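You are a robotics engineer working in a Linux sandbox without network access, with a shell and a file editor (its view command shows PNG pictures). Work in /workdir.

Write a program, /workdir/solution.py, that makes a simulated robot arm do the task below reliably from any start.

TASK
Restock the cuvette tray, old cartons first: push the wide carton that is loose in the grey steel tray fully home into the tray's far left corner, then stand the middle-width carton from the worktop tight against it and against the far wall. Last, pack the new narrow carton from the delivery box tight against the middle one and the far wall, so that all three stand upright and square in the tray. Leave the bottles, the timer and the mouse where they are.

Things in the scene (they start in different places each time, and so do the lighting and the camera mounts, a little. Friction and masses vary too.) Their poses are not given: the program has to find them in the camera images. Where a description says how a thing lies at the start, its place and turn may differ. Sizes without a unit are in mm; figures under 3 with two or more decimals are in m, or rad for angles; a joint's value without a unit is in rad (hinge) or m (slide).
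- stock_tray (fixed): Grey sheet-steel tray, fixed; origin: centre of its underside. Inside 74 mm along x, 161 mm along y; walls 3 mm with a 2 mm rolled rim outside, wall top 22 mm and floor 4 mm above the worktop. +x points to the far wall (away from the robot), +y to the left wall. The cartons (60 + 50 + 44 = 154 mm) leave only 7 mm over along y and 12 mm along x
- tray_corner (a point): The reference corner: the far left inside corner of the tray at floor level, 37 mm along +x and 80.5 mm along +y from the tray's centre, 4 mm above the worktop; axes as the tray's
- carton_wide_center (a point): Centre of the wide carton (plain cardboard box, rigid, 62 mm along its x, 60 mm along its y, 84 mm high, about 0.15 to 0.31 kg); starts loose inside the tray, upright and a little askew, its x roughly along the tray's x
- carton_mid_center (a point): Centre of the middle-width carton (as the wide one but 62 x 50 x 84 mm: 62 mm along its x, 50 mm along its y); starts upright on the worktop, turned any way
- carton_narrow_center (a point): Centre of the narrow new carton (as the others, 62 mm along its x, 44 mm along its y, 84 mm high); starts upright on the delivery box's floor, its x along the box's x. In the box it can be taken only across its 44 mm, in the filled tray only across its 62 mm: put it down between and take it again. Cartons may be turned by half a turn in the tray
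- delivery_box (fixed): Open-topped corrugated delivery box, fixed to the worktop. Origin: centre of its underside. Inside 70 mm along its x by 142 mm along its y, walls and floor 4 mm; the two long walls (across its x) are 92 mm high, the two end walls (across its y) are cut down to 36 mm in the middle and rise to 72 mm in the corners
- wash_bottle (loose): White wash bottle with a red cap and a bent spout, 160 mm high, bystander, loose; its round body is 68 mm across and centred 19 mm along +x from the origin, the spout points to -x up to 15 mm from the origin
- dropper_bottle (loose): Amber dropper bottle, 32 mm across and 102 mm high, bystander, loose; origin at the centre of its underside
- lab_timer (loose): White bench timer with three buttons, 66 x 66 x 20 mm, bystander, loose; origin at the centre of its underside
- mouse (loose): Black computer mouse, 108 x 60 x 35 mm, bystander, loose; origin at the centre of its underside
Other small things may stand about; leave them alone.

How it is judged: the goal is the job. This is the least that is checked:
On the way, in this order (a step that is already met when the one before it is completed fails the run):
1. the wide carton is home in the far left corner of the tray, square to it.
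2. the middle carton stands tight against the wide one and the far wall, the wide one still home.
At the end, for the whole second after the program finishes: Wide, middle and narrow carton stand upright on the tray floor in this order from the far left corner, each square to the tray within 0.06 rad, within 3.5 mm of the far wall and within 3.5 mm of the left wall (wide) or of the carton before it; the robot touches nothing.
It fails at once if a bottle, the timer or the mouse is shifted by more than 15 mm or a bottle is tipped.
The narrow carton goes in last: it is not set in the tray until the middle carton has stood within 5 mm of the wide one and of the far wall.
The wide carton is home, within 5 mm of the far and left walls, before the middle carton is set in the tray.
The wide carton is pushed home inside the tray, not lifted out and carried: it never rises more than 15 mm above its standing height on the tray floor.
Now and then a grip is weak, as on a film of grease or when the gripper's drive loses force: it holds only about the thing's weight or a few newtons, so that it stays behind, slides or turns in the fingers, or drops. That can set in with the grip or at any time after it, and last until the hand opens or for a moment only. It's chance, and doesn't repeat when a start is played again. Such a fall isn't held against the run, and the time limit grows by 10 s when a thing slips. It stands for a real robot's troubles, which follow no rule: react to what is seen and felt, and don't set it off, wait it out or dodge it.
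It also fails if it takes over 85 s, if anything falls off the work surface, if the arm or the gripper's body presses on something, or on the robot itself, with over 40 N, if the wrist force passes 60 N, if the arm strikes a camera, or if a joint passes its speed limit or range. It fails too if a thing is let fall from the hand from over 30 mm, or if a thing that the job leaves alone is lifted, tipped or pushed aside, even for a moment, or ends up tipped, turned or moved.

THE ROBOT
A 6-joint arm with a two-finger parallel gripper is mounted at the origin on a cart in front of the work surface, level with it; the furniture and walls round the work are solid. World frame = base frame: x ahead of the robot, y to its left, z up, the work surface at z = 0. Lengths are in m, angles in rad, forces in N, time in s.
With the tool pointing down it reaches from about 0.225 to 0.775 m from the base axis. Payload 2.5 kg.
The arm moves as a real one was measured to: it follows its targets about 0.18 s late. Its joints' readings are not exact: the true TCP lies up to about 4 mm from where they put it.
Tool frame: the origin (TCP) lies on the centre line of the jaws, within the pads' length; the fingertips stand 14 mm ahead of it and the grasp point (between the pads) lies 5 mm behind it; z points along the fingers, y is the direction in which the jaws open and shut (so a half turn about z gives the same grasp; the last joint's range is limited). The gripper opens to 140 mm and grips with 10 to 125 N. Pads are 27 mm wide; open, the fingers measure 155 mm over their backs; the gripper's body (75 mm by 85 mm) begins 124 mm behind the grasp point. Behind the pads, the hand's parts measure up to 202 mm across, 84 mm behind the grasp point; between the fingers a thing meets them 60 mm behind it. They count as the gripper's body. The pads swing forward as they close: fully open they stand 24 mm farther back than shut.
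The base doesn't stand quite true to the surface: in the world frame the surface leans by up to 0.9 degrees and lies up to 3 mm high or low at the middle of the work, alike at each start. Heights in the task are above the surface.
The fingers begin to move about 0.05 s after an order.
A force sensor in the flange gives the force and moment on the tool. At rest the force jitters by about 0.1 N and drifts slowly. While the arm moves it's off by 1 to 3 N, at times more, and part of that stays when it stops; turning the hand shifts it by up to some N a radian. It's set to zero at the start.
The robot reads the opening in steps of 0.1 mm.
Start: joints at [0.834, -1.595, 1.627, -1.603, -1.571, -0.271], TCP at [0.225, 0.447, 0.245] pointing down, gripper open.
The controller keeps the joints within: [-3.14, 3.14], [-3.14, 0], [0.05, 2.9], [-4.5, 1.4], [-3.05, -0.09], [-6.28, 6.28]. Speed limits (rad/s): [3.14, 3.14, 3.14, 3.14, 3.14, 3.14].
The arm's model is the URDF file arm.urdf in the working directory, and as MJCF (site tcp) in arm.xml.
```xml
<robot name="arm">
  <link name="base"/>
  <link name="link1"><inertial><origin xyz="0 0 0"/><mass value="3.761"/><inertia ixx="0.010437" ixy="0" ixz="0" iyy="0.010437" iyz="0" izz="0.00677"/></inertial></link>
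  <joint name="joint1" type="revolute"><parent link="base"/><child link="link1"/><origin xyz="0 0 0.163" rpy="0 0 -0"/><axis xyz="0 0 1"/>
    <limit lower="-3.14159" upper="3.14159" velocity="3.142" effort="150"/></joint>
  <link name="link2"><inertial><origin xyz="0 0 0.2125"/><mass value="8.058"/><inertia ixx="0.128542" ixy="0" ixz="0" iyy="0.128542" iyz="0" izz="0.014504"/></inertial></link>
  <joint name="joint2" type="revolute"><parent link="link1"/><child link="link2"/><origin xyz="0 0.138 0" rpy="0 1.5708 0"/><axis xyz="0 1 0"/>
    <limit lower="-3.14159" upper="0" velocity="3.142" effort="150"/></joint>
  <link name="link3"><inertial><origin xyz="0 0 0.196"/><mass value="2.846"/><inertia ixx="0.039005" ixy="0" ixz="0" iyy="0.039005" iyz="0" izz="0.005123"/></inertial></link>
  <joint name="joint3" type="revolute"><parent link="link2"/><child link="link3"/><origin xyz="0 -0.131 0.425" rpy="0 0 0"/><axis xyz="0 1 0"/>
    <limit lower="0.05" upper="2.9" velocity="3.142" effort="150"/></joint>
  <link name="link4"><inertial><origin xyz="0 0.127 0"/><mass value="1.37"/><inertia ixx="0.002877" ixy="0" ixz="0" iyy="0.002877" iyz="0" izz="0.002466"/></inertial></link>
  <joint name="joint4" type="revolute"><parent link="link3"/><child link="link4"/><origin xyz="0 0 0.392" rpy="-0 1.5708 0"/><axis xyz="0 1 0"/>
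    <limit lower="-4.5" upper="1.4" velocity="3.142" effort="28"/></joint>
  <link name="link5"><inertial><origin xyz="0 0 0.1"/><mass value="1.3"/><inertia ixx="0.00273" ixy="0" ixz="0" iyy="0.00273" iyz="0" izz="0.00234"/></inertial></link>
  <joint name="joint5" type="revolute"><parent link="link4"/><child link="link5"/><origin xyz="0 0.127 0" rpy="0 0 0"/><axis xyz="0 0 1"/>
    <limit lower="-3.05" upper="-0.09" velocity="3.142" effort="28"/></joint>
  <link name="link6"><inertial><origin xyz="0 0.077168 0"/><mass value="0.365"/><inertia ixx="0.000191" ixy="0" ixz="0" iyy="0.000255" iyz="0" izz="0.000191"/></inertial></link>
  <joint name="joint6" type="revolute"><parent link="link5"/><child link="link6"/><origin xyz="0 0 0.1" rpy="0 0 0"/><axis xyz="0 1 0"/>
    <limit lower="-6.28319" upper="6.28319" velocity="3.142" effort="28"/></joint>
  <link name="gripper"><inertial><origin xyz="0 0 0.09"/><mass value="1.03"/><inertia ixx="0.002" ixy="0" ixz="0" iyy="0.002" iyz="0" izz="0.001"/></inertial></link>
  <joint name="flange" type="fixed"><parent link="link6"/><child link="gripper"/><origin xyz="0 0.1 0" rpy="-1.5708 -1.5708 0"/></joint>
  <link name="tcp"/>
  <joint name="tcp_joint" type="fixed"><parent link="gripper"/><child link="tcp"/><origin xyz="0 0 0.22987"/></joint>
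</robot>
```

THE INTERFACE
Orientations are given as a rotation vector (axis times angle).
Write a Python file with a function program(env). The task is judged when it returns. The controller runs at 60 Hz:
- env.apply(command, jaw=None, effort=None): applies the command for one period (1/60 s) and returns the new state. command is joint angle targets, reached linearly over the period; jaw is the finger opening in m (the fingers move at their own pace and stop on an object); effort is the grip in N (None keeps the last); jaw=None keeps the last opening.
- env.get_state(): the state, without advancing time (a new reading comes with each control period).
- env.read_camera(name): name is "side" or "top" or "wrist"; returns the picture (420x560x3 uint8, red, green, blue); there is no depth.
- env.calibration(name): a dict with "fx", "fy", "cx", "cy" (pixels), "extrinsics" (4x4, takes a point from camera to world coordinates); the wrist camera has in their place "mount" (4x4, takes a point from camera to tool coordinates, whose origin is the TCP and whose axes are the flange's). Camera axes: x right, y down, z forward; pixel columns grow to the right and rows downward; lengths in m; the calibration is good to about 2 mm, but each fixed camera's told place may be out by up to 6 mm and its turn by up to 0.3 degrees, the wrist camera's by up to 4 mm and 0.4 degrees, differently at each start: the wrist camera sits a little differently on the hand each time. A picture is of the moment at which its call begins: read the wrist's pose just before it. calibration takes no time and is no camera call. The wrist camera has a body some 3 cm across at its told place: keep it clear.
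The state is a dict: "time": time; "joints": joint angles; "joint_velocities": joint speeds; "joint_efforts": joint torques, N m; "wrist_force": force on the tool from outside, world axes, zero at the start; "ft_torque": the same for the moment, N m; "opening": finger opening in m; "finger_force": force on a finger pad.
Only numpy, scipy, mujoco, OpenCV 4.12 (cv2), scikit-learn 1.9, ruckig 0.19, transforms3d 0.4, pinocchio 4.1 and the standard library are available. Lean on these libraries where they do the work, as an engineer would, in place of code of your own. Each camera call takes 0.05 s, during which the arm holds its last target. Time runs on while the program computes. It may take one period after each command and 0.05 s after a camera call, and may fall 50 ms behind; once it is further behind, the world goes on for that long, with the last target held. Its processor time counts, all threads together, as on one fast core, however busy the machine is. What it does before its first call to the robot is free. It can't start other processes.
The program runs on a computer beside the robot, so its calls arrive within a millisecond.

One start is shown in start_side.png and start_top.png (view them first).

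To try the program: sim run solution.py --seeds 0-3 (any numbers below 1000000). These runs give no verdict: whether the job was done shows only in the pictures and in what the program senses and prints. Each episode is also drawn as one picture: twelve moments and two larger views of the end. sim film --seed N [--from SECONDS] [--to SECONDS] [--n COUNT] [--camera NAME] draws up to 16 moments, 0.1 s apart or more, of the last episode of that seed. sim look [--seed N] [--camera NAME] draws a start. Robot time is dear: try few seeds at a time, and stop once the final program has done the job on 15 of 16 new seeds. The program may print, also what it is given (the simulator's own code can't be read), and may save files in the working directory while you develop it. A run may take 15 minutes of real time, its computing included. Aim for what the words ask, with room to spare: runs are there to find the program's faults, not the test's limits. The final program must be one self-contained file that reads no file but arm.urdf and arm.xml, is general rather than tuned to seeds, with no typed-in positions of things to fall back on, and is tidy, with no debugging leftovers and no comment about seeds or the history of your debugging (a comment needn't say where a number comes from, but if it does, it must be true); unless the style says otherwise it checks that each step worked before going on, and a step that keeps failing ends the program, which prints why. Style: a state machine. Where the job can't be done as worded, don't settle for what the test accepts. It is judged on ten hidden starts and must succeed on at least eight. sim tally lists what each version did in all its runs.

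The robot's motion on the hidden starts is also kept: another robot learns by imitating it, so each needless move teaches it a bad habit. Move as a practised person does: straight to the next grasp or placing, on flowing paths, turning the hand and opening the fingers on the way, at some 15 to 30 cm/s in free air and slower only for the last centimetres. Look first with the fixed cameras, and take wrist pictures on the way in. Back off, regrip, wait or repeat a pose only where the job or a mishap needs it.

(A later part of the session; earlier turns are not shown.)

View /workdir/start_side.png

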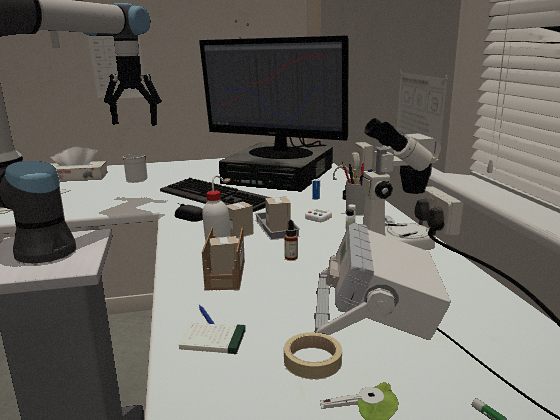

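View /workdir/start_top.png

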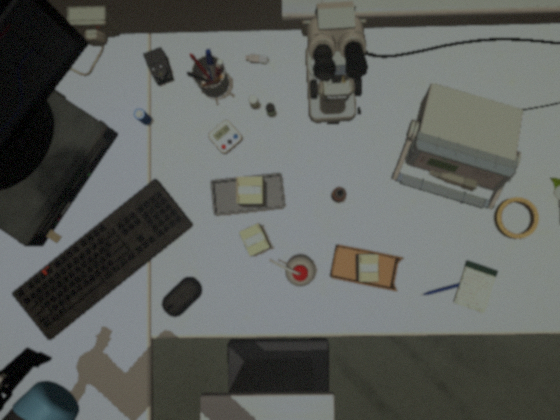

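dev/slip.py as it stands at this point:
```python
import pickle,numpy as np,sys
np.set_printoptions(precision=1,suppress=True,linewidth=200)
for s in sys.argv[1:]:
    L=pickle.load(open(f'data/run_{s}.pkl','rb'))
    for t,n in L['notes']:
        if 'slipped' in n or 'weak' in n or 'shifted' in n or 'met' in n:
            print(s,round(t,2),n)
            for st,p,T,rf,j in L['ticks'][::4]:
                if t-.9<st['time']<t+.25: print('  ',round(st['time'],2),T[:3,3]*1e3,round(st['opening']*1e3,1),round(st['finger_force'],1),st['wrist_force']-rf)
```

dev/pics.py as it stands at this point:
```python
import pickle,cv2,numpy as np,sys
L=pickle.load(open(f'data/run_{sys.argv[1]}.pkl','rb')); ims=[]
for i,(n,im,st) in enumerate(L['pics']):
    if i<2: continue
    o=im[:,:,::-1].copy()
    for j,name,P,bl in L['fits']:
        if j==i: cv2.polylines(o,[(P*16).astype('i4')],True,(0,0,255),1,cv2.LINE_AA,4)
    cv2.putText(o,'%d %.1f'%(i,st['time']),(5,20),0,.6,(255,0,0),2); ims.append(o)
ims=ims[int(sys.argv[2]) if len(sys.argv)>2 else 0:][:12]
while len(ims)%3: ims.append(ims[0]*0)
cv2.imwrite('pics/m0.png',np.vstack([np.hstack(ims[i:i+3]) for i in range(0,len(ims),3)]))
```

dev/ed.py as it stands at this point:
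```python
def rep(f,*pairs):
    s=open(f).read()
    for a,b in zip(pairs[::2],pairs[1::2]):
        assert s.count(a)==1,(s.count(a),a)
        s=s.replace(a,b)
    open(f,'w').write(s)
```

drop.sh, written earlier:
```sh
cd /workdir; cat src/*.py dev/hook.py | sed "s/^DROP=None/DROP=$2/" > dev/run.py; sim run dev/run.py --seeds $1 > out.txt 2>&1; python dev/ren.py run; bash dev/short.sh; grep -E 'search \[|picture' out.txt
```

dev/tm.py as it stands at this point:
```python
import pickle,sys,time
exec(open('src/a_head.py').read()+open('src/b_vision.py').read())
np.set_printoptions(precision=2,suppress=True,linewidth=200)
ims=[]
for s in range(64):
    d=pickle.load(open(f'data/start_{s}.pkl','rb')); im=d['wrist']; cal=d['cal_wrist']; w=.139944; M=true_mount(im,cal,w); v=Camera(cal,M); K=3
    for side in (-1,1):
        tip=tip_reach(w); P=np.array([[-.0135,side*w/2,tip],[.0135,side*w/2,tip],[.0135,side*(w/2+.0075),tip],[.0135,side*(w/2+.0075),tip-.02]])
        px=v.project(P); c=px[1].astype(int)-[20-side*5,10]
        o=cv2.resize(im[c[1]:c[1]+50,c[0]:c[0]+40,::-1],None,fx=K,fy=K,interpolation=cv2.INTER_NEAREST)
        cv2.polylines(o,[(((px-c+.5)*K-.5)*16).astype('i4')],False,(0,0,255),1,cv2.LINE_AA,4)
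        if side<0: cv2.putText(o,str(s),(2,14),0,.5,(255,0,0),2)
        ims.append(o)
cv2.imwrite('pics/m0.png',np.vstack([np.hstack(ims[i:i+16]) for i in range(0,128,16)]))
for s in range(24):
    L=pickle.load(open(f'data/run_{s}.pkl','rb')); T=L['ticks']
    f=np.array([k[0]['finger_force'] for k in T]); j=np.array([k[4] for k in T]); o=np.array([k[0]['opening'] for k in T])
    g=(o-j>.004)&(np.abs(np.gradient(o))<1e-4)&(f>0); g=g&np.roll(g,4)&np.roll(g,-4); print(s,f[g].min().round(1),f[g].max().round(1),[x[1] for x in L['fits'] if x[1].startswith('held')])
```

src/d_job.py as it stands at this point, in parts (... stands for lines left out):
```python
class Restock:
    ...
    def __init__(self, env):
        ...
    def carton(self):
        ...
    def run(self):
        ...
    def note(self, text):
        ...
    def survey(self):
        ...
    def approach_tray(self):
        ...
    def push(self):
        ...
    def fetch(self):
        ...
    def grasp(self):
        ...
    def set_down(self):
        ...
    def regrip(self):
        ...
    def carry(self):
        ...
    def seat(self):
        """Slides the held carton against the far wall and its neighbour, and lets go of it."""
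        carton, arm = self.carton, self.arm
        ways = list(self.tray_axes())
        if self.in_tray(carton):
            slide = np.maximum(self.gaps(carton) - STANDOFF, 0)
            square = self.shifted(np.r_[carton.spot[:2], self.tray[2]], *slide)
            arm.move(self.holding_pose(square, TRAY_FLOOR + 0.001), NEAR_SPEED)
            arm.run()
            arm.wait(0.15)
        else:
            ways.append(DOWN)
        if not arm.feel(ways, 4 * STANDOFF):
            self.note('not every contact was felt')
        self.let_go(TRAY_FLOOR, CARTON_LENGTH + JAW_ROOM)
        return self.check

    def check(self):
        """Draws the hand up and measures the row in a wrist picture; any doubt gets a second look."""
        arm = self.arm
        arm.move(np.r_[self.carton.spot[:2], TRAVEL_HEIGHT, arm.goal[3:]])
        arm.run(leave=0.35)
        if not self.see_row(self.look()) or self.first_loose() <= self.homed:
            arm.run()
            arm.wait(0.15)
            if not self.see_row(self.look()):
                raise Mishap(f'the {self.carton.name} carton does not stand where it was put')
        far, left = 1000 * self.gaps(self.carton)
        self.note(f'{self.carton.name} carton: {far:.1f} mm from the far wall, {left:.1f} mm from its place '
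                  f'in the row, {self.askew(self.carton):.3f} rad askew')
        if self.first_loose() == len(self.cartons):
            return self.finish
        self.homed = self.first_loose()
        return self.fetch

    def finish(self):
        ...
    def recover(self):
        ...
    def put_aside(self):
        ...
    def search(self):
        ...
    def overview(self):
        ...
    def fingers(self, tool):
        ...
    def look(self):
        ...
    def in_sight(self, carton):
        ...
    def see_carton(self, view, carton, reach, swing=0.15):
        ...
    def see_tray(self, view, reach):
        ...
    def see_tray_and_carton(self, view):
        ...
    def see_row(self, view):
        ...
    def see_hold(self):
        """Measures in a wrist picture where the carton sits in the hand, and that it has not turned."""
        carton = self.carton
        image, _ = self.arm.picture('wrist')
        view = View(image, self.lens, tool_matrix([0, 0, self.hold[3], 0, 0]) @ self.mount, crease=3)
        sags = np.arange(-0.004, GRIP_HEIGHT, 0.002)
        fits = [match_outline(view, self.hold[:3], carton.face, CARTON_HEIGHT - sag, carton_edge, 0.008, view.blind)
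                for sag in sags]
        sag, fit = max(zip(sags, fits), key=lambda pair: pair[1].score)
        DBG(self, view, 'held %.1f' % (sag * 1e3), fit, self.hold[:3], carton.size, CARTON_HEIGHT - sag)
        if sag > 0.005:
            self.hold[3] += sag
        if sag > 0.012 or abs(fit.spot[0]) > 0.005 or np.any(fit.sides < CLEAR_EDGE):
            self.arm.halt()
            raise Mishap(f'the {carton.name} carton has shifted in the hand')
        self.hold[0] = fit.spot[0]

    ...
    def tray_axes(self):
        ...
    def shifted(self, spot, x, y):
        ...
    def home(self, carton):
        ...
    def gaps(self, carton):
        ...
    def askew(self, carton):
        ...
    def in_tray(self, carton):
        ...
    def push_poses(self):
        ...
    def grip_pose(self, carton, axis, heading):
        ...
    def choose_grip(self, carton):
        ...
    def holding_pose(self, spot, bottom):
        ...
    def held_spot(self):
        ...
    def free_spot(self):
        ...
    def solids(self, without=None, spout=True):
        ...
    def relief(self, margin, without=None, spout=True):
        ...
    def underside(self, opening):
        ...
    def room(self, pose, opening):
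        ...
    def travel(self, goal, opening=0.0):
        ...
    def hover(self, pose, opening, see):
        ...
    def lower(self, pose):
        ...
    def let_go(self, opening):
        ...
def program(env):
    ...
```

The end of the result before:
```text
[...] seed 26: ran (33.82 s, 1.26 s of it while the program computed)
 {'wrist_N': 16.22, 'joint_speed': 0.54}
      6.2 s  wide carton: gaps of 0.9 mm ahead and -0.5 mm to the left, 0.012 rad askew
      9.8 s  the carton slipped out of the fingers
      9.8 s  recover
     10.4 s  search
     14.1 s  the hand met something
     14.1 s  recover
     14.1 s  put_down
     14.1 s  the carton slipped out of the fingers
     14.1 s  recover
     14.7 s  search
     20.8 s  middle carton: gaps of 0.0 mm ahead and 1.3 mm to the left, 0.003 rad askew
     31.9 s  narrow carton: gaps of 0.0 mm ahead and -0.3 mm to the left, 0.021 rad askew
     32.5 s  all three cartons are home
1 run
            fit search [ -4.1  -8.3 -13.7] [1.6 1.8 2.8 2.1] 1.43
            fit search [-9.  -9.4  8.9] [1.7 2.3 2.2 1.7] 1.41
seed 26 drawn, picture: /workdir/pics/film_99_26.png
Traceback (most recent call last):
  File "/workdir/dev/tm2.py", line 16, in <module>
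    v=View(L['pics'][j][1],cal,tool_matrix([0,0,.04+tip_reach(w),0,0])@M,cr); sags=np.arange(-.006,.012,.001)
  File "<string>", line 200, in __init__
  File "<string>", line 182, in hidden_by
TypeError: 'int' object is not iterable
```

```bash
cd /workdir; cat out.txt | sed -n 10,50p; python dev/slip.py 26 | head -60; python dev/pics.py 26 2
```

View /workdir/pics/m0.png

```text
            fit wide [-0.8 -0.4  0.7] [1.8 1.7 2.2 1.7] 1.28
            fit tray [-1.6 -1.   0.9] [2.2 nan 2.2 1.3] 1.2
      6.2 s  wide carton: gaps of 0.9 mm ahead and -0.5 mm to the left, 0.012 rad askew
      6.2 s  fetch
            fit middle [-0.1 -0.1 -0.2] [2.1 1.5 1.8 2.2] 1.37
      7.6 s  grasp
      8.6 s  carry
      9.8 s  the carton slipped out of the fingers
      9.8 s  recover
     10.4 s  search
            fit search [ -4.1  -8.3 -13.7] [1.6 1.8 2.8 2.1] 1.43
     10.8 s  fetch
            fit middle [-0.8  0.5 -0.4] [1.6 1.9 2.1 1.6] 1.35
     11.9 s  grasp
     12.9 s  carry
     14.1 s  the hand met something
     14.1 s  recover
     14.1 s  put_down
     14.1 s  the carton slipped out of the fingers
     14.1 s  recover
     14.7 s  search
            fit search [-9.  -9.4  8.9] [1.7 2.3 2.2 1.7] 1.41
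     15.1 s  fetch
            fit middle [-0.6  0.1 -0.1] [2.7 2.  2.2 1.4] 1.42
     16.3 s  grasp
     17.4 s  carry
            fit held 2.0 [-0.4 -0.2  0. ] [2.7 3.2 2.1 2. ] 1.58
     19.2 s  seat
     20.4 s  check
            fit middle [ 1.  -4.   0.1] [2.6 1.7 1.5 1.1] 1.3
            fit tray [-0.   0.4  0.6] [nan 2.3 2.2 1.7] 1.15
            fit wide [ 0.5  0.6 -0.6] [2.  2.8 2.7 1.3] 1.47
     20.8 s  middle carton: gaps of 0.0 mm ahead and 1.3 mm to the left, 0.003 rad askew
     20.8 s  fetch
            fit narrow [ 2.1 -0.4 -0.1] [2.2 2.6 2.1 2.1] 1.49
     22.6 s  grasp
     23.6 s  set_down
            fit held 0.0 [1.2 0.1 0. ] [2.1 1.8 2.4 3. ] 1.52
     26.6 s  regrip
            fit narrow [-0.6  0.7  1.5] [1.8 1.9 1.9 1.9] 1.37
     27.8 s  grasp
26 9.76 the carton slipped out of the fingers
   8.89 [433.5  78.6  52.4] 61.4 25.4 [ 0.  -0.  -3.6]
   8.96 [433.4  78.6  57.5] 61.4 25.5 [-0.6  0.4 -2.8]
   9.03 [433.6  78.6  65.5] 61.4 25.5 [-0.5  0.5 -2.4]
   9.09 [433.8  78.5  75.2] 61.4 25.4 [ 0.1  0.1 -1.9]
   9.16 [434.3  77.7  85.2] 61.4 25.4 [-0.2  1.1 -1.8]
   9.22 [435.5  75.   93.7] 61.4 25.4 [0.1 1.1 0. ]
   9.29 [437.8  69.4  99.7] 61.4 25.4 [-0.3  1.  -0.6]
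   9.36 [441.9  60.4 103. ] 61.4 25.5 [-0.5  0.1 -0.2]
   9.43 [448.1  48.6 104.7] 61.4 25.4 [-0.9 -0.5 -0.6]
   9.49 [456.1  35.5 105.6] 61.4 25.4 [ 0.6 -0.   0. ]
   9.56 [465.6  22.2 106.1] 61.4 25.4 [-0.2  0.1 -0.2]
   9.62 [476.4   9.7 106.3] 61.4 25.4 [ 0.2 -1.3 -0.7]
   9.69 [488.3  -1.6 106.4] 61.4 25.0 [-0.5  0.6 -0.1]
   9.76 [501.4 -11.5 106.7] 56.0 25.0 [-0.1 -0.6  1.8]
   9.82 [515.4 -19.8 106.9] 65.3 0.0 [-0.  -0.3  1.1]
   9.89 [529.4 -26.4 107.9] 81.1 0.0 [ 0.9 -0.9  0.2]
   9.96 [541.  -31.2 109.3] 83.9 0.0 [ 1.5 -0.6  0.5]
26 14.07 the hand met something
   13.2 [496.2 -19.3  52.4] 61.4 25.4 [ 0.2  0.3 -3.1]
   13.27 [496.2 -19.3  57.5] 61.3 25.4 [ 0.7  0.6 -3.2]
   13.33 [496.5 -19.4  65.4] 61.2 25.4 [-0.4  0.3 -2.8]
   13.4 [498.1 -20.2  75.2] 60.9 25.4 [-0.7 -0.2 -1.7]
   13.47 [501.8 -22.1  85.2] 60.4 25.4 [-0.7  0.9 -0.9]
   13.53 [508.6 -25.2  93.7] 60.3 27.0 [-0.6  0.3  0.3]
   13.6 [518.8 -29.4  99.8] 60.3 27.0 [-0.3 -0.3 -0.7]
   13.67 [531.9 -33.6 103.4] 60.3 27.0 [-0.9 -0.6 -0.7]
   13.73 [547.  -37.3 105.2] 60.1 28.0 [-12.3   0.1   9.9]
   13.8 [559.  -39.9 105.5] 57.2 0.0 [13.4 -0.8 -0. ]
   13.87 [557.4 -39.3 106.2] 55.0 0.0 [ 1.4 -0.2  0.9]
   13.93 [551.7 -38.3 106.6] 55.0 0.0 [0.9 0.2 1.1]
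   14.0 [548.2 -37.8 106.9] 55.0 0.0 [0.4 0.4 1.4]
   14.07 [546.4 -37.5 107.1] 55.0 0.0 [ 0.9 -0.1  1.3]
   14.13 [545.5 -37.4 107.1] 55.0 0.0 [ 0.3 -0.  -0.1]
   14.2 [544.9 -37.3 107.7] 69.1 0.0 [ 0.3  0.4 -0.6]
   14.27 [544.8 -37.3 109.2] 83.2 0.0 [ 0.3  0.7 -0.2]
26 14.08 the carton slipped out of the fingers
   13.2 [496.2 -19.3  52.4] 61.4 25.4 [ 0.2  0.3 -3.1]
   13.27 [496.2 -19.3  57.5] 61.3 25.4 [ 0.7  0.6 -3.2]
   13.33 [496.5 -19.4  65.4] 61.2 25.4 [-0.4  0.3 -2.8]
   13.4 [498.1 -20.2  75.2] 60.9 25.4 [-0.7 -0.2 -1.7]
   13.47 [501.8 -22.1  85.2] 60.4 25.4 [-0.7  0.9 -0.9]
   13.53 [508.6 -25.2  93.7] 60.3 27.0 [-0.6  0.3  0.3]
   13.6 [518.8 -29.4  99.8] 60.3 27.0 [-0.3 -0.3 -0.7]
   13.67 [531.9 -33.6 103.4] 60.3 27.0 [-0.9 -0.6 -0.7]
   13.73 [547.  -37.3 105.2] 60.1 28.0 [-12.3   0.1   9.9]
   13.8 [559.  -39.9 105.5] 57.2 0.0 [13.4 -0.8 -0. ]
   13.87 [557.4 -39.3 106.2] 55.0 0.0 [ 1.4 -0.2  0.9]
   13.93 [551.7 -38.3 106.6] 55.0 0.0 [0.9 0.2 1.1]
   14.0 [548.2 -37.8 106.9] 55.0 0.0 [0.4 0.4 1.4]
   14.07 [546.4 -37.5 107.1] 55.0 0.0 [ 0.9 -0.1  1.3]
   14.13 [545.5 -37.4 107.1] 55.0 0.0 [ 0.3 -0.  -0.1]
   14.2 [544.9 -37.3 107.7] 69.1 0.0 [ 0.3  0.4 -0.6]
   14.27 [544.8 -37.3 109.2] 83.2 0.0 [ 0.3  0.7 -0.2]
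```

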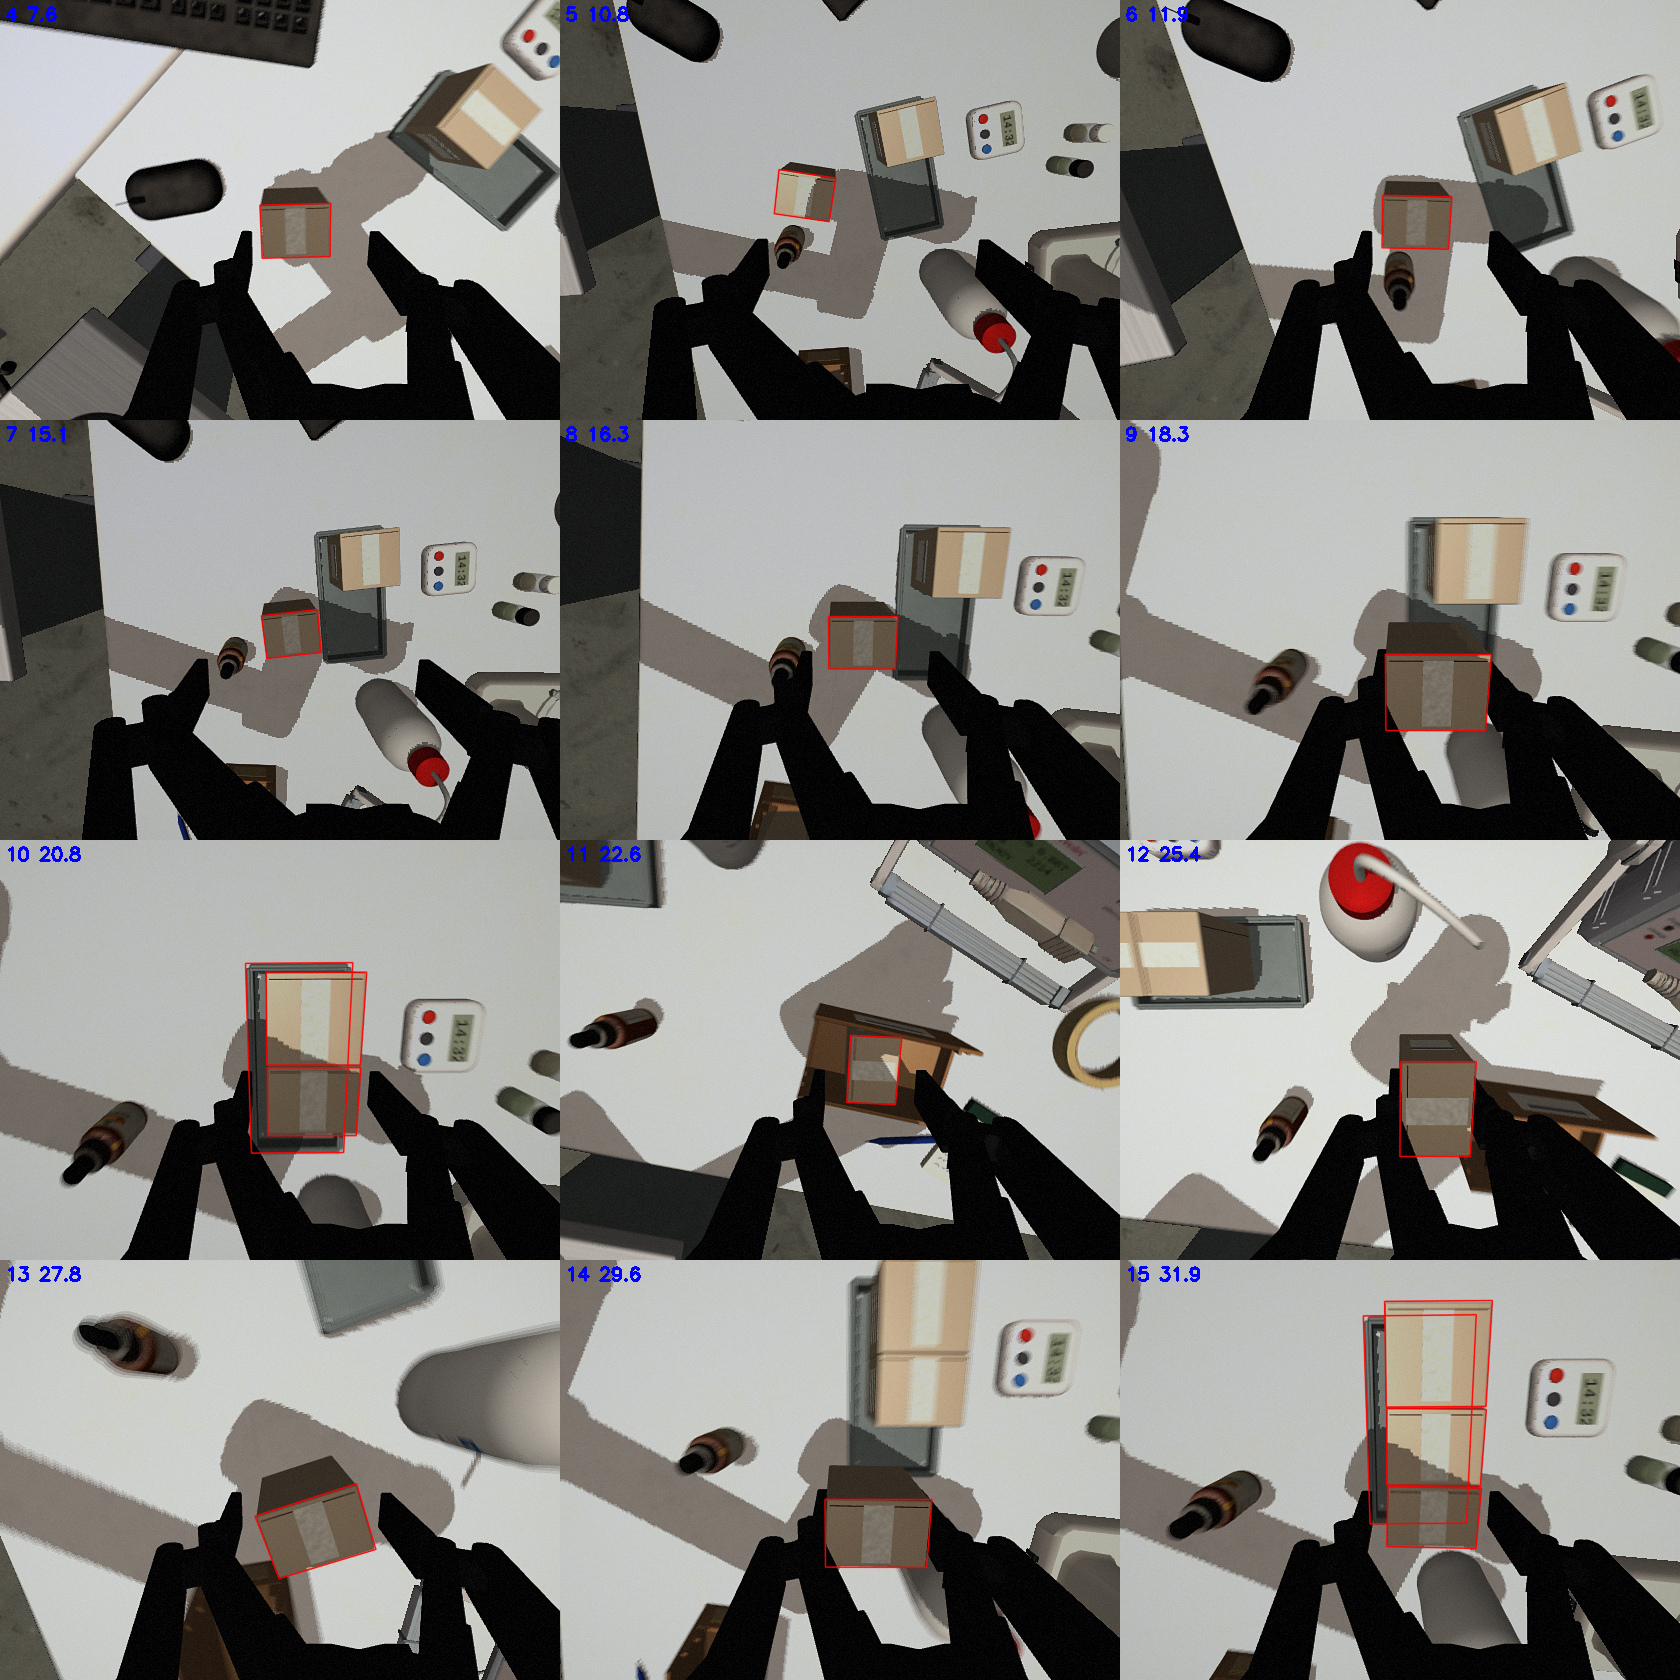

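```bash
cd /workdir; python - <<'E'
import pickle,numpy as np
np.set_printoptions(precision=1,suppress=True,linewidth=200)
for s in range(16,27):
    L=pickle.load(open(f'data/run_{s}.pkl','rb')); N=L['notes']; out=[]
    for (t,n),(t2,n2) in zip(N,N[1:]):
        if n in('carry','set_down'):
            o=np.array([k[0]['opening'] for k in L['ticks'] if t-.01<k[0]['time']<t2-.2 and k[0]['finger_force']>3])
            if len(o): out.append('%s %.1f..%.1f'%(n2[:12],(o.min()-o[0])*1e3,(o.max()-o[0])*1e3))
    print(s,out)
L=pickle.load(open('data/run_26.pkl','rb'))
for st,p,T,rf,j in L['ticks'][::3]:
    if 19<st['time']<20.5: print('  ',round(st['time'],2),T[:3,3]*1e3,round(st['opening']*1e3,1),round(st['finger_force'],1),st['wrist_force']-rf)
E
```

```text
16 ['seat 0.0..0.0', 'the carton s -0.1..0.0', 'regrip 0.0..0.0', 'the carton s 0.0..0.3', 'seat 0.0..0.0']
17 ['seat 0.0..0.0', 'regrip 0.0..0.0', 'seat 0.0..0.0']
18 ['seat 0.0..0.0', 'regrip -0.1..0.0', 'seat 0.0..0.0']
19 ['seat 0.0..0.0', 'the grip is  0.0..0.1', 'regrip -0.4..0.3', 'seat 0.0..0.0']
20 ['seat 0.0..0.0', 'the carton s -0.1..0.0', 'regrip 0.0..0.0', 'the grip is  0.0..0.0', 'seat 0.0..0.0']
21 ['seat 0.0..0.0', 'regrip 0.0..0.0', 'seat 0.0..0.0']
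22 ['the carton s 0.0..0.1', 'seat 0.0..0.0', 'regrip 0.0..0.0', 'seat -0.1..0.0']
23 ['seat 0.0..0.0', 'regrip 0.0..0.0', 'seat 0.0..0.0']
24 ['seat 0.0..0.0', 'the carton s 0.0..0.0', 'seat 0.0..0.0']
25 ['seat 0.0..0.0', 'the carton s 0.0..0.0', 'seat 0.0..0.0']
26 ['the carton s 0.0..0.0', 'the hand met -1.3..0.0', 'seat 0.0..0.0', 'regrip 0.0..0.0', 'seat 0.0..0.0']
   19.02 [620.2 -19.9  73.3] 61.4 25.5 [-0.2  0.3 -0.2]
   19.07 [620.4 -19.6  70.5] 61.4 25.5 [ 0.1 -0.1 -0.3]
   19.12 [620.6 -19.3  67.6] 61.4 25.5 [ 0.3 -0.6 -0.3]
   19.17 [620.8 -19.1  64.7] 61.4 25.5 [ 0.4  0.2 -0.1]
   19.22 [621.  -18.9  62. ] 61.4 25.5 [ 0.6  0.4 -0.1]
   19.27 [621.1 -18.8  59.6] 61.4 25.5 [-0.6 -0.8 -0. ]
   19.32 [621.3 -18.6  57.9] 61.4 25.5 [-0.8 -0.2 -0.3]
   19.37 [621.5 -18.3  56.7] 61.4 25.5 [-0.8 -0.2 -0.2]
   19.42 [621.8 -18.   55.9] 61.4 25.5 [-0.2 -0.  -0.5]
   19.47 [622.  -17.7  55.2] 61.4 25.5 [-1.  -0.4 -0.5]
   19.52 [622.3 -17.3  54.7] 61.4 25.5 [-0.7 -0.2  0.2]
   19.57 [622.6 -16.9  54.3] 61.4 25.5 [-0.9 -0.2  0.4]
   19.62 [623.  -16.6  54.1] 61.4 25.9 [-1.6 -1.2  5.3]
   19.67 [623.3 -16.3  53.9] 61.4 26.1 [-1.8 -1.4  4.9]
   19.72 [623.6 -15.9  53.9] 61.4 26.0 [-0.7 -1.1  1.9]
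   19.77 [623.9 -15.5  54. ] 61.4 25.9 [-0.7 -1.   1.5]
   19.82 [624.1 -15.2  54. ] 61.4 25.9 [-2.8 -2.5  2.1]
   19.87 [624.2 -14.9  54.1] 61.4 25.9 [-4.3 -3.8  2.1]
   19.92 [624.2 -14.7  54.1] 61.4 25.9 [-2.9 -3.7  2.1]
   19.97 [624.  -14.4  54.1] 61.4 25.8 [-0.8 -3.2  1.4]
   20.02 [623.9 -14.   54.2] 61.4 25.9 [-0.4 -3.4  1.2]
   20.07 [623.7 -13.7  54.3] 61.4 25.8 [ 0.4 -3.1  1.8]
   20.12 [623.6 -13.4  54.4] 61.4 25.8 [ 0.3 -2.8  1.9]
   20.17 [623.6 -13.1  54.4] 61.4 25.8 [ 0.9 -3.2  1.8]
   20.22 [623.5 -12.7  54.4] 61.4 25.8 [ 0.9 -3.1  1.9]
   20.27 [623.5 -12.4  54.4] 61.4 25.8 [ 0.9 -3.2  2.2]
   20.32 [623.4 -12.1  54.4] 67.3 0.0 [0.  0.2 1.9]
   20.37 [623.4 -12.2  54.4] 79.7 0.0 [ 0.2 -0.1  2. ]
   20.42 [623.4 -12.5  54.4] 83.9 0.0 [ 0.2 -0.3  1.8]
   20.47 [623.4 -12.6  54.4] 83.9 0.0 [ 0.1 -0.1  1.5]
```

```bash
cd /workdir; python - <<'E'
import sys; sys.path.insert(0,'dev'); from ed import rep
rep('src/a_head.py',"3.5, 14.0, 25.0","3.0, 14.0, 35.0")
rep('src/c_motion.py',
'''        """A lost load stops the hand. A weak grip does so only while the load can be put straight back."""
        if self.state['opening'] < self.gripped - 0.0035:''','''        """Stops the hand if the load is lost or slides towards the fingertips, which tips the pads in.

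        A weak grip that still holds stops it only while the load can be put straight back.
        """
        closing = self.gripped - self.state['opening']
        if closing > 0.003:''',
'''        if self.weak == 3 and self.picked is not None and not feeling:
            self.halt()
            raise Mishap('the grip is weak')
''','''        if self.trusted and not feeling and (closing > 0.00045 or self.weak >= 3 and self.picked is not None):
            self.trusted = False
            self.halt()
            raise Mishap('the grip is weak')
''',
"self.gripped, self.picked, self.weak = width, self.plan[0, :2].copy(), 0","self.gripped, self.picked = self.state['opening'], self.plan[0, :2].copy()\n            self.weak, self.trusted = 0, True",
"        self.weak = 0               # periods for which the grip has been weak\n","        self.weak = 0               # periods for which the pads have pressed too little\n        self.trusted = False        # whether the grip has given no alarm yet\n",
"# the width that is held","# the opening at which the load was gripped")
rep('src/d_job.py',"        arm.run()\n        arm.wait(0.15)\n        standoff","        arm.trusted = False\n        arm.run()\n        arm.wait(0.15)\n        standoff",
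"np.arange(-0.004, GRIP_HEIGHT, 0.002)","np.arange(-0.004, CARTON_HEIGHT - GRIP_HEIGHT, 0.002)")
rep('dev/hook.py',"jaw=arm.gripped+0.001); fake=arm.gripped-(0.006 if now-ts[nth]-delay>0.11 else 0.0006)","jaw=arm.gripped+0.0018); fake=arm.gripped-(0.006 if now-ts[nth]-delay>0.11 else 0)")
E
bash dev/drop.sh 27-28 "('set_down',0,1.15,.3)";  for s in 27 28; do cp data/run_$s.pkl data/drop_$s.pkl; done; bash dev/drop.sh 29-30 "('carry',1,0.75,.3)"
```

```text
seed 27: stopped at 23.26 s: the force at the wrist passed 60 N (23.26 s, 0.96 s of it while the program computed)
 {'wrist_N': 67.12, 'joint_speed': 0.57}
      5.3 s  wide carton: gaps of -0.0 mm ahead and -0.7 mm to the left, 0.006 rad askew
     11.0 s  middle carton: gaps of 0.3 mm ahead and 0.0 mm to the left, 0.003 rad askew
     15.6 s  the carton slipped out of the fingers
     15.6 s  recover
     16.0 s  search
     19.8 s  the fingers missed the narrow carton
     19.8 s  recover
     20.5 s  search
seed 28: stopped at 20.82 s: the force at the wrist passed 60 N (20.82 s, 0.63 s of it while the program computed)
 {'wrist_N': 61.97, 'joint_speed': 0.63}
      5.9 s  wide carton: gaps of 0.0 mm ahead and -0.7 mm to the left, 0.003 rad askew
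     12.8 s  middle carton: gaps of 0.4 mm ahead and -0.5 mm to the left, 0.005 rad askew
     17.0 s  the carton slipped out of the fingers
     17.0 s  recover
     17.4 s  search
2 run
            fit search [-23.7  29.1  29.6] [2.3 2.1 1.8 0.5] 1.25
            fit search [-13.9  -4.8   9.1] [2.7 2.2 2.5 0.3] 1.3
            fit search [-16.4  11.   52.1] [2.4 2.8 2.  0.4] 1.32
seed 27 drawn, picture: /workdir/pics/film_101_27.png
seed 28 drawn, picture: /workdir/pics/film_101_28.png
seed 29: ran (24.31 s, 1.43 s of it while the program computed)
 {'wrist_N': 13.85, 'joint_speed': 0.57}
      5.4 s  wide carton: gaps of 1.3 mm ahead and -0.8 mm to the left, 0.001 rad askew
      8.9 s  the grip is weak
      8.9 s  recover
      8.9 s  put_down
     12.1 s  the carton slipped out of the fingers
     12.1 s  recover
     12.7 s  search
     15.2 s  the wrist camera does not show the middle carton
     15.2 s  recover
     15.8 s  search
     19.3 s  the fingers missed the middle carton
     19.3 s  recover
     20.1 s  search
     23.0 s  the fingers missed the middle carton
    Stopped: the step "recover" keeps failing for the middle carton
seed 30: ran (22.57 s, 0.72 s of it while the program computed)
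 {'wrist_N': 17.1, 'joint_speed': 0.67}
      5.5 s  wide carton: gaps of 0.2 mm ahead and -0.2 mm to the left, 0.019 rad askew
     11.4 s  middle carton: gaps of 0.1 mm ahead and 0.6 mm to the left, 0.006 rad askew
     19.8 s  the narrow carton has shifted in the hand
     19.8 s  recover
     19.8 s  put_down
     19.9 s  the carton slipped out of the fingers
     19.9 s  recover
     20.5 s  search
    Stopped: there is no room for the fingers round the narrow carton
2 run
            fit search [  4.5 148.2  37.4] [3.2 1.4 4.2 0.1] 1.34
            fit search [90.  66.9 90. ] [1.6 1.6 1.6 2.3] 1.32
            fit search [-26.4 108.8  -0.3] [1.2 1.6 1.3 1.4] 1.18
            fit search [ 99.7 -60.3 -65.3] [1.2 1.9 2.  0.6] 1.16
seed 29 drawn, picture: /workdir/pics/film_103_29.png
seed 30 drawn, picture: /workdir/pics/film_103_30.png
cp: cannot stat 'data/run_27.pkl': No such file or directory
cp: cannot stat 'data/run_28.pkl': No such file or directory
```

```bash
cd /workdir; sim film --seed 27 --from 15.2 --to 23.2 --n 16 --camera wrist; sim film --seed 28 --from 16.6 --to 20.8 --n 12 --camera wrist; python dev/slip.py 29 | head -50; python dev/pics.py 29 2; cp pics/m0.png pics/m2.png; python dev/pics.py 30 7
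```

View /workdir/pics/m2.png

View /workdir/pics/m0.png

```text
picture: /workdir/pics/part_0_27.png
picture: /workdir/pics/part_1_28.png
29 8.94 the grip is weak
   8.11 [420.6  91.8  97.2] 83.9 0.0 [-0.1  0.2  0.2]
   8.18 [420.5  92.   85.9] 83.9 0.0 [-0.2  0.3 -0.3]
   8.24 [420.3  92.1  74.6] 83.9 0.0 [-0.5  0.1 -0.8]
   8.31 [420.1  92.1  64.7] 83.9 0.0 [ 0.1 -0.3 -0.6]
   8.38 [419.8  92.2  57.7] 83.9 0.0 [-0.2 -0.3 -1. ]
   8.44 [419.7  92.2  53.4] 83.9 0.0 [-0.1 -0.3 -0. ]
   8.51 [419.8  92.2  51.4] 83.9 0.0 [-0.5  0.  -0.6]
   8.57 [419.8  92.2  50.2] 74.1 0.0 [-0.   0.9 -0.2]
   8.64 [420.   92.3  49.9] 61.3 35.0 [ 0.3 -0.4  5.4]
   8.71 [420.1  92.3  49.9] 61.3 35.5 [-3.5  2.5 12.3]
   8.78 [420.1  92.2  49.9] 61.3 35.6 [-4.3  2.6 13.3]
   8.84 [420.1  92.2  49.8] 61.2 35.7 [-0.2  1.4  3.8]
   8.91 [419.8  92.2  50.2] 61.6 15.8 [-0.5  0.5 -1.8]
   8.97 [419.6  92.2  52.5] 61.7 13.1 [ 0.2 -0.4 -2.3]
   9.04 [419.9  92.2  55.9] 61.7 11.8 [-0.2  0.   0.7]
   9.11 [420.1  92.2  56.4] 61.7 11.8 [-0.1  0.5  1.6]
   9.18 [420.   92.2  55.8] 61.7 12.0 [0.4 0.3 1.3]
29 12.06 the carton slipped out of the fingers
   11.21 [420.7  92.   49.4] 61.2 35.6 [ 0.7 -0.1  0.1]
   11.28 [420.7  92.   49.4] 61.2 35.5 [ 0.8  0.1 -0.6]
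   11.34 [420.4  92.   49.5] 61.2 35.5 [-0.  -0.6 -3.5]
   11.41 [420.2  92.   50.8] 61.2 35.5 [ 0.2 -0.1 -4.1]
   11.47 [420.2  92.   54.5] 61.2 35.5 [ 0.7 -0.6 -3.6]
   11.54 [420.2  92.   61.2] 61.2 35.5 [-0.3 -0.5 -4.4]
   11.61 [420.4  92.   70.2] 61.2 35.6 [-0.5 -0.7 -3.4]
   11.68 [420.6  91.9  80.3] 61.2 35.3 [-0.6  1.1 -2.5]
   11.74 [421.   91.4  89.7] 61.6 17.9 [-0.4  1.3 -0.1]
   11.81 [421.7  89.3  97. ] 61.0 41.9 [-0.6  1.8 -1.1]
   11.88 [423.3  84.4 101.5] 61.0 41.9 [-1.2  0.7 -1.2]
   11.94 [426.5  76.  103.9] 61.0 41.9 [-0.5  1.  -1.3]
   12.01 [431.5  64.5 105.1] 61.2 25.0 [0.2 0.4 0.8]
   12.07 [438.5  51.  105.9] 62.9 0.0 [0.9 0.3 1.3]
   12.14 [446.8  37.1 106.4] 68.9 0.0 [ 1.2 -0.2  2. ]
   12.21 [455.2  24.6 107.6] 82.5 0.0 [ 2.2 -0.5  1.5]
   12.28 [461.9  15.1 108.8] 83.2 0.0 [ 2.1 -1.   0.3]
```

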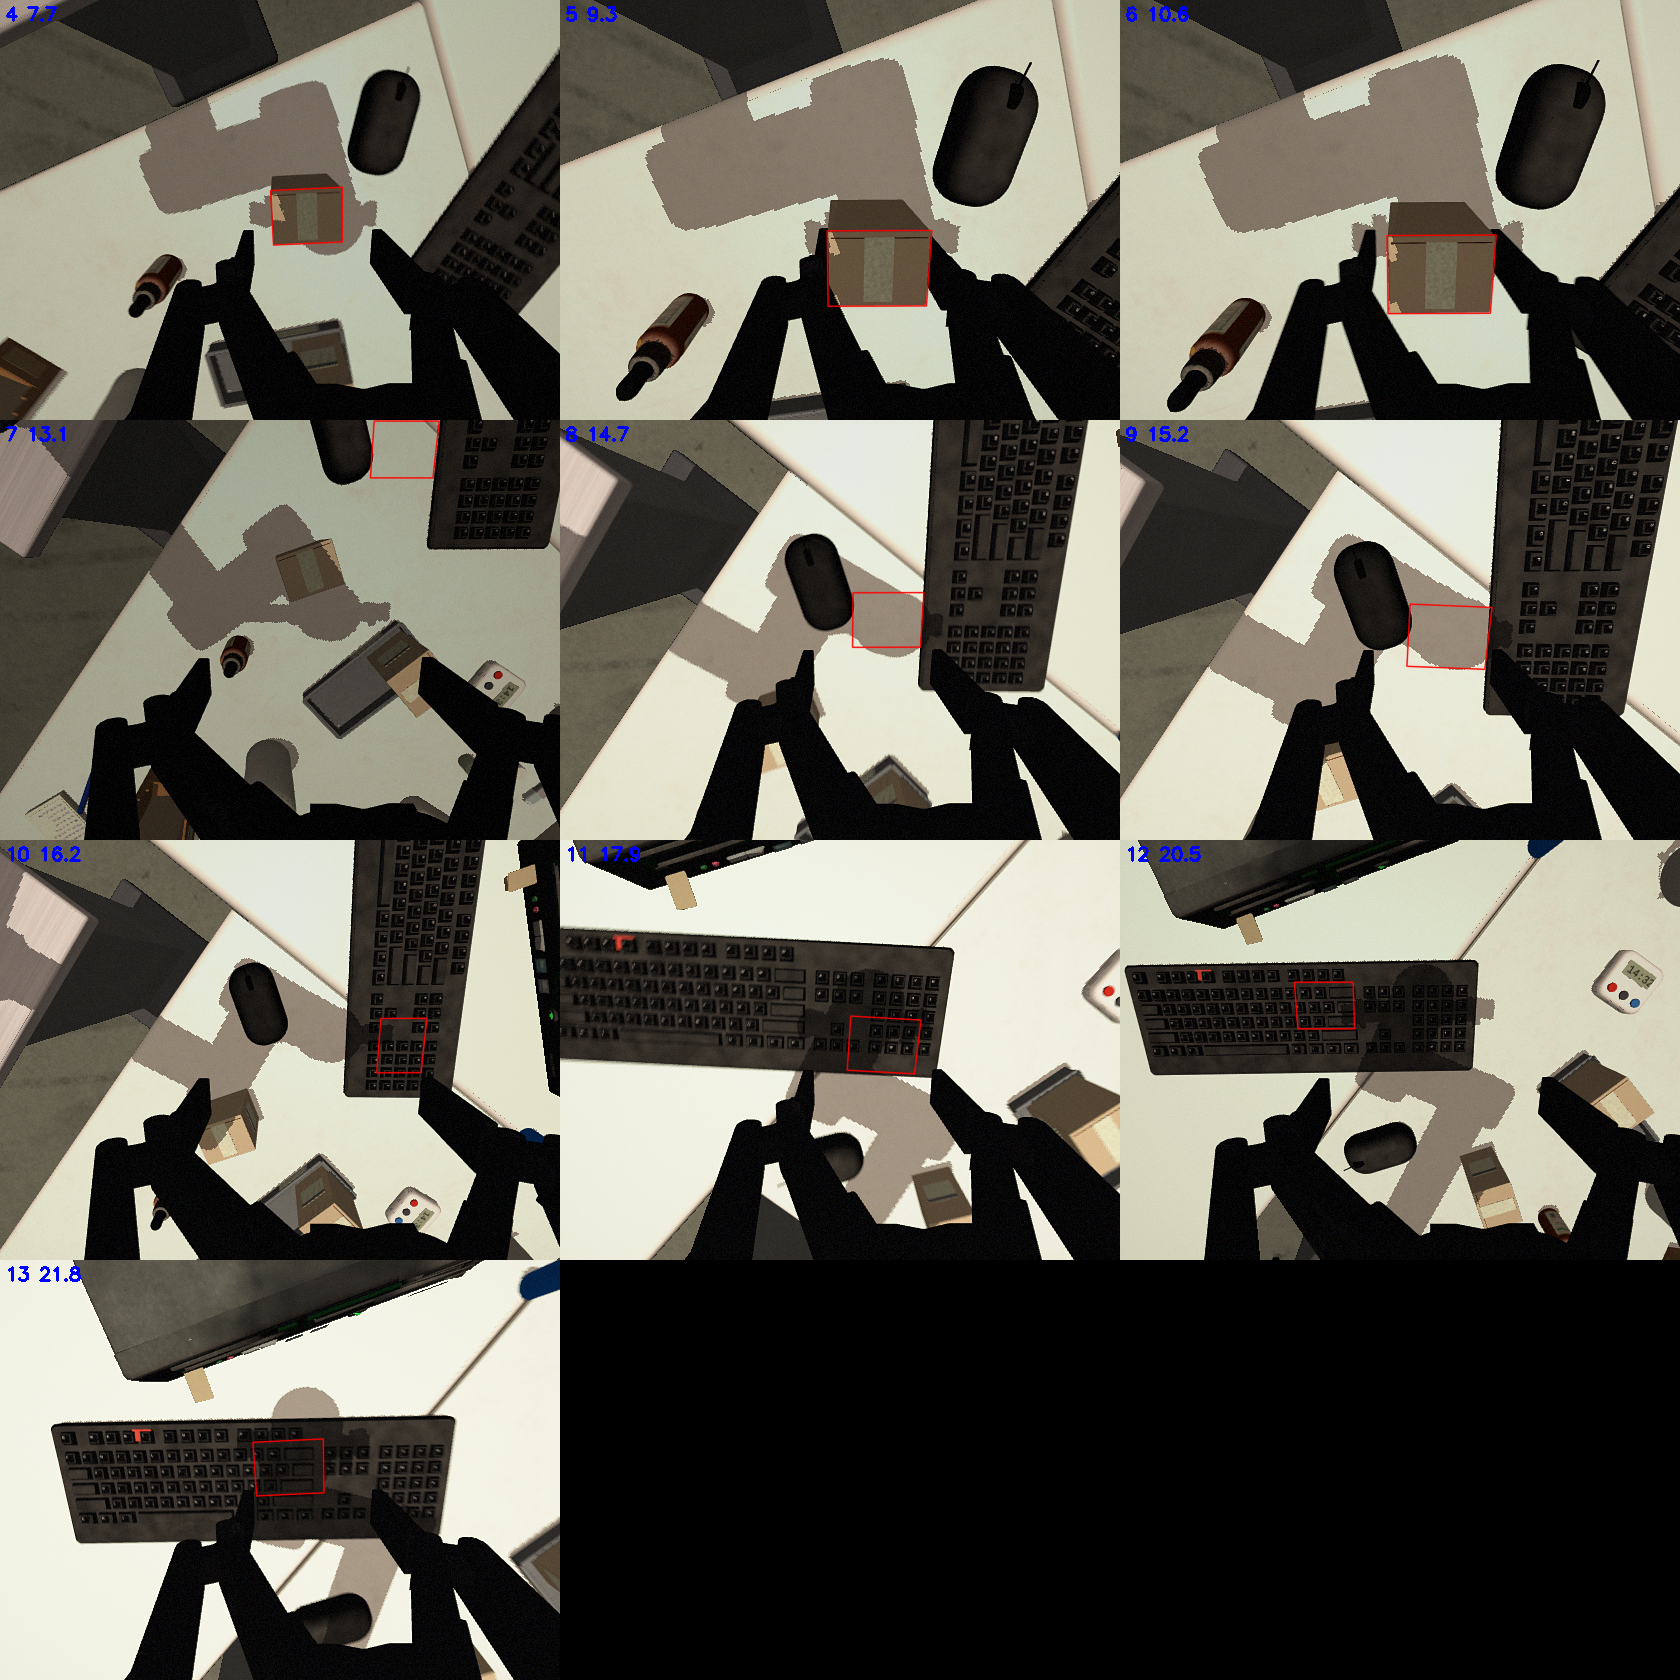

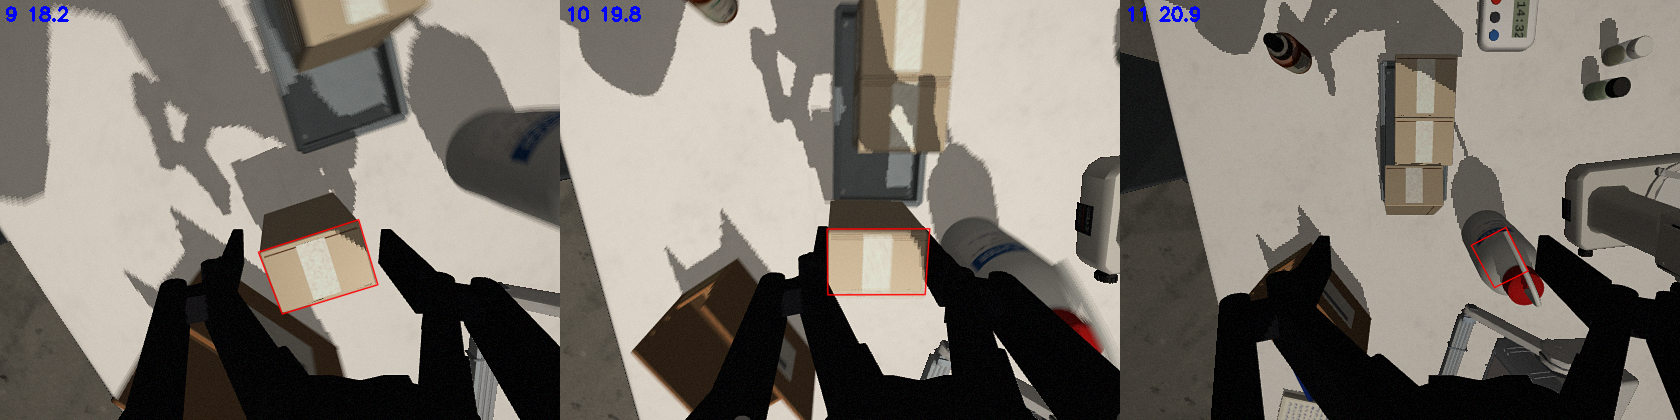

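View /workdir/pics/part_0_27.png

View /workdir/pics/part_1_28.png

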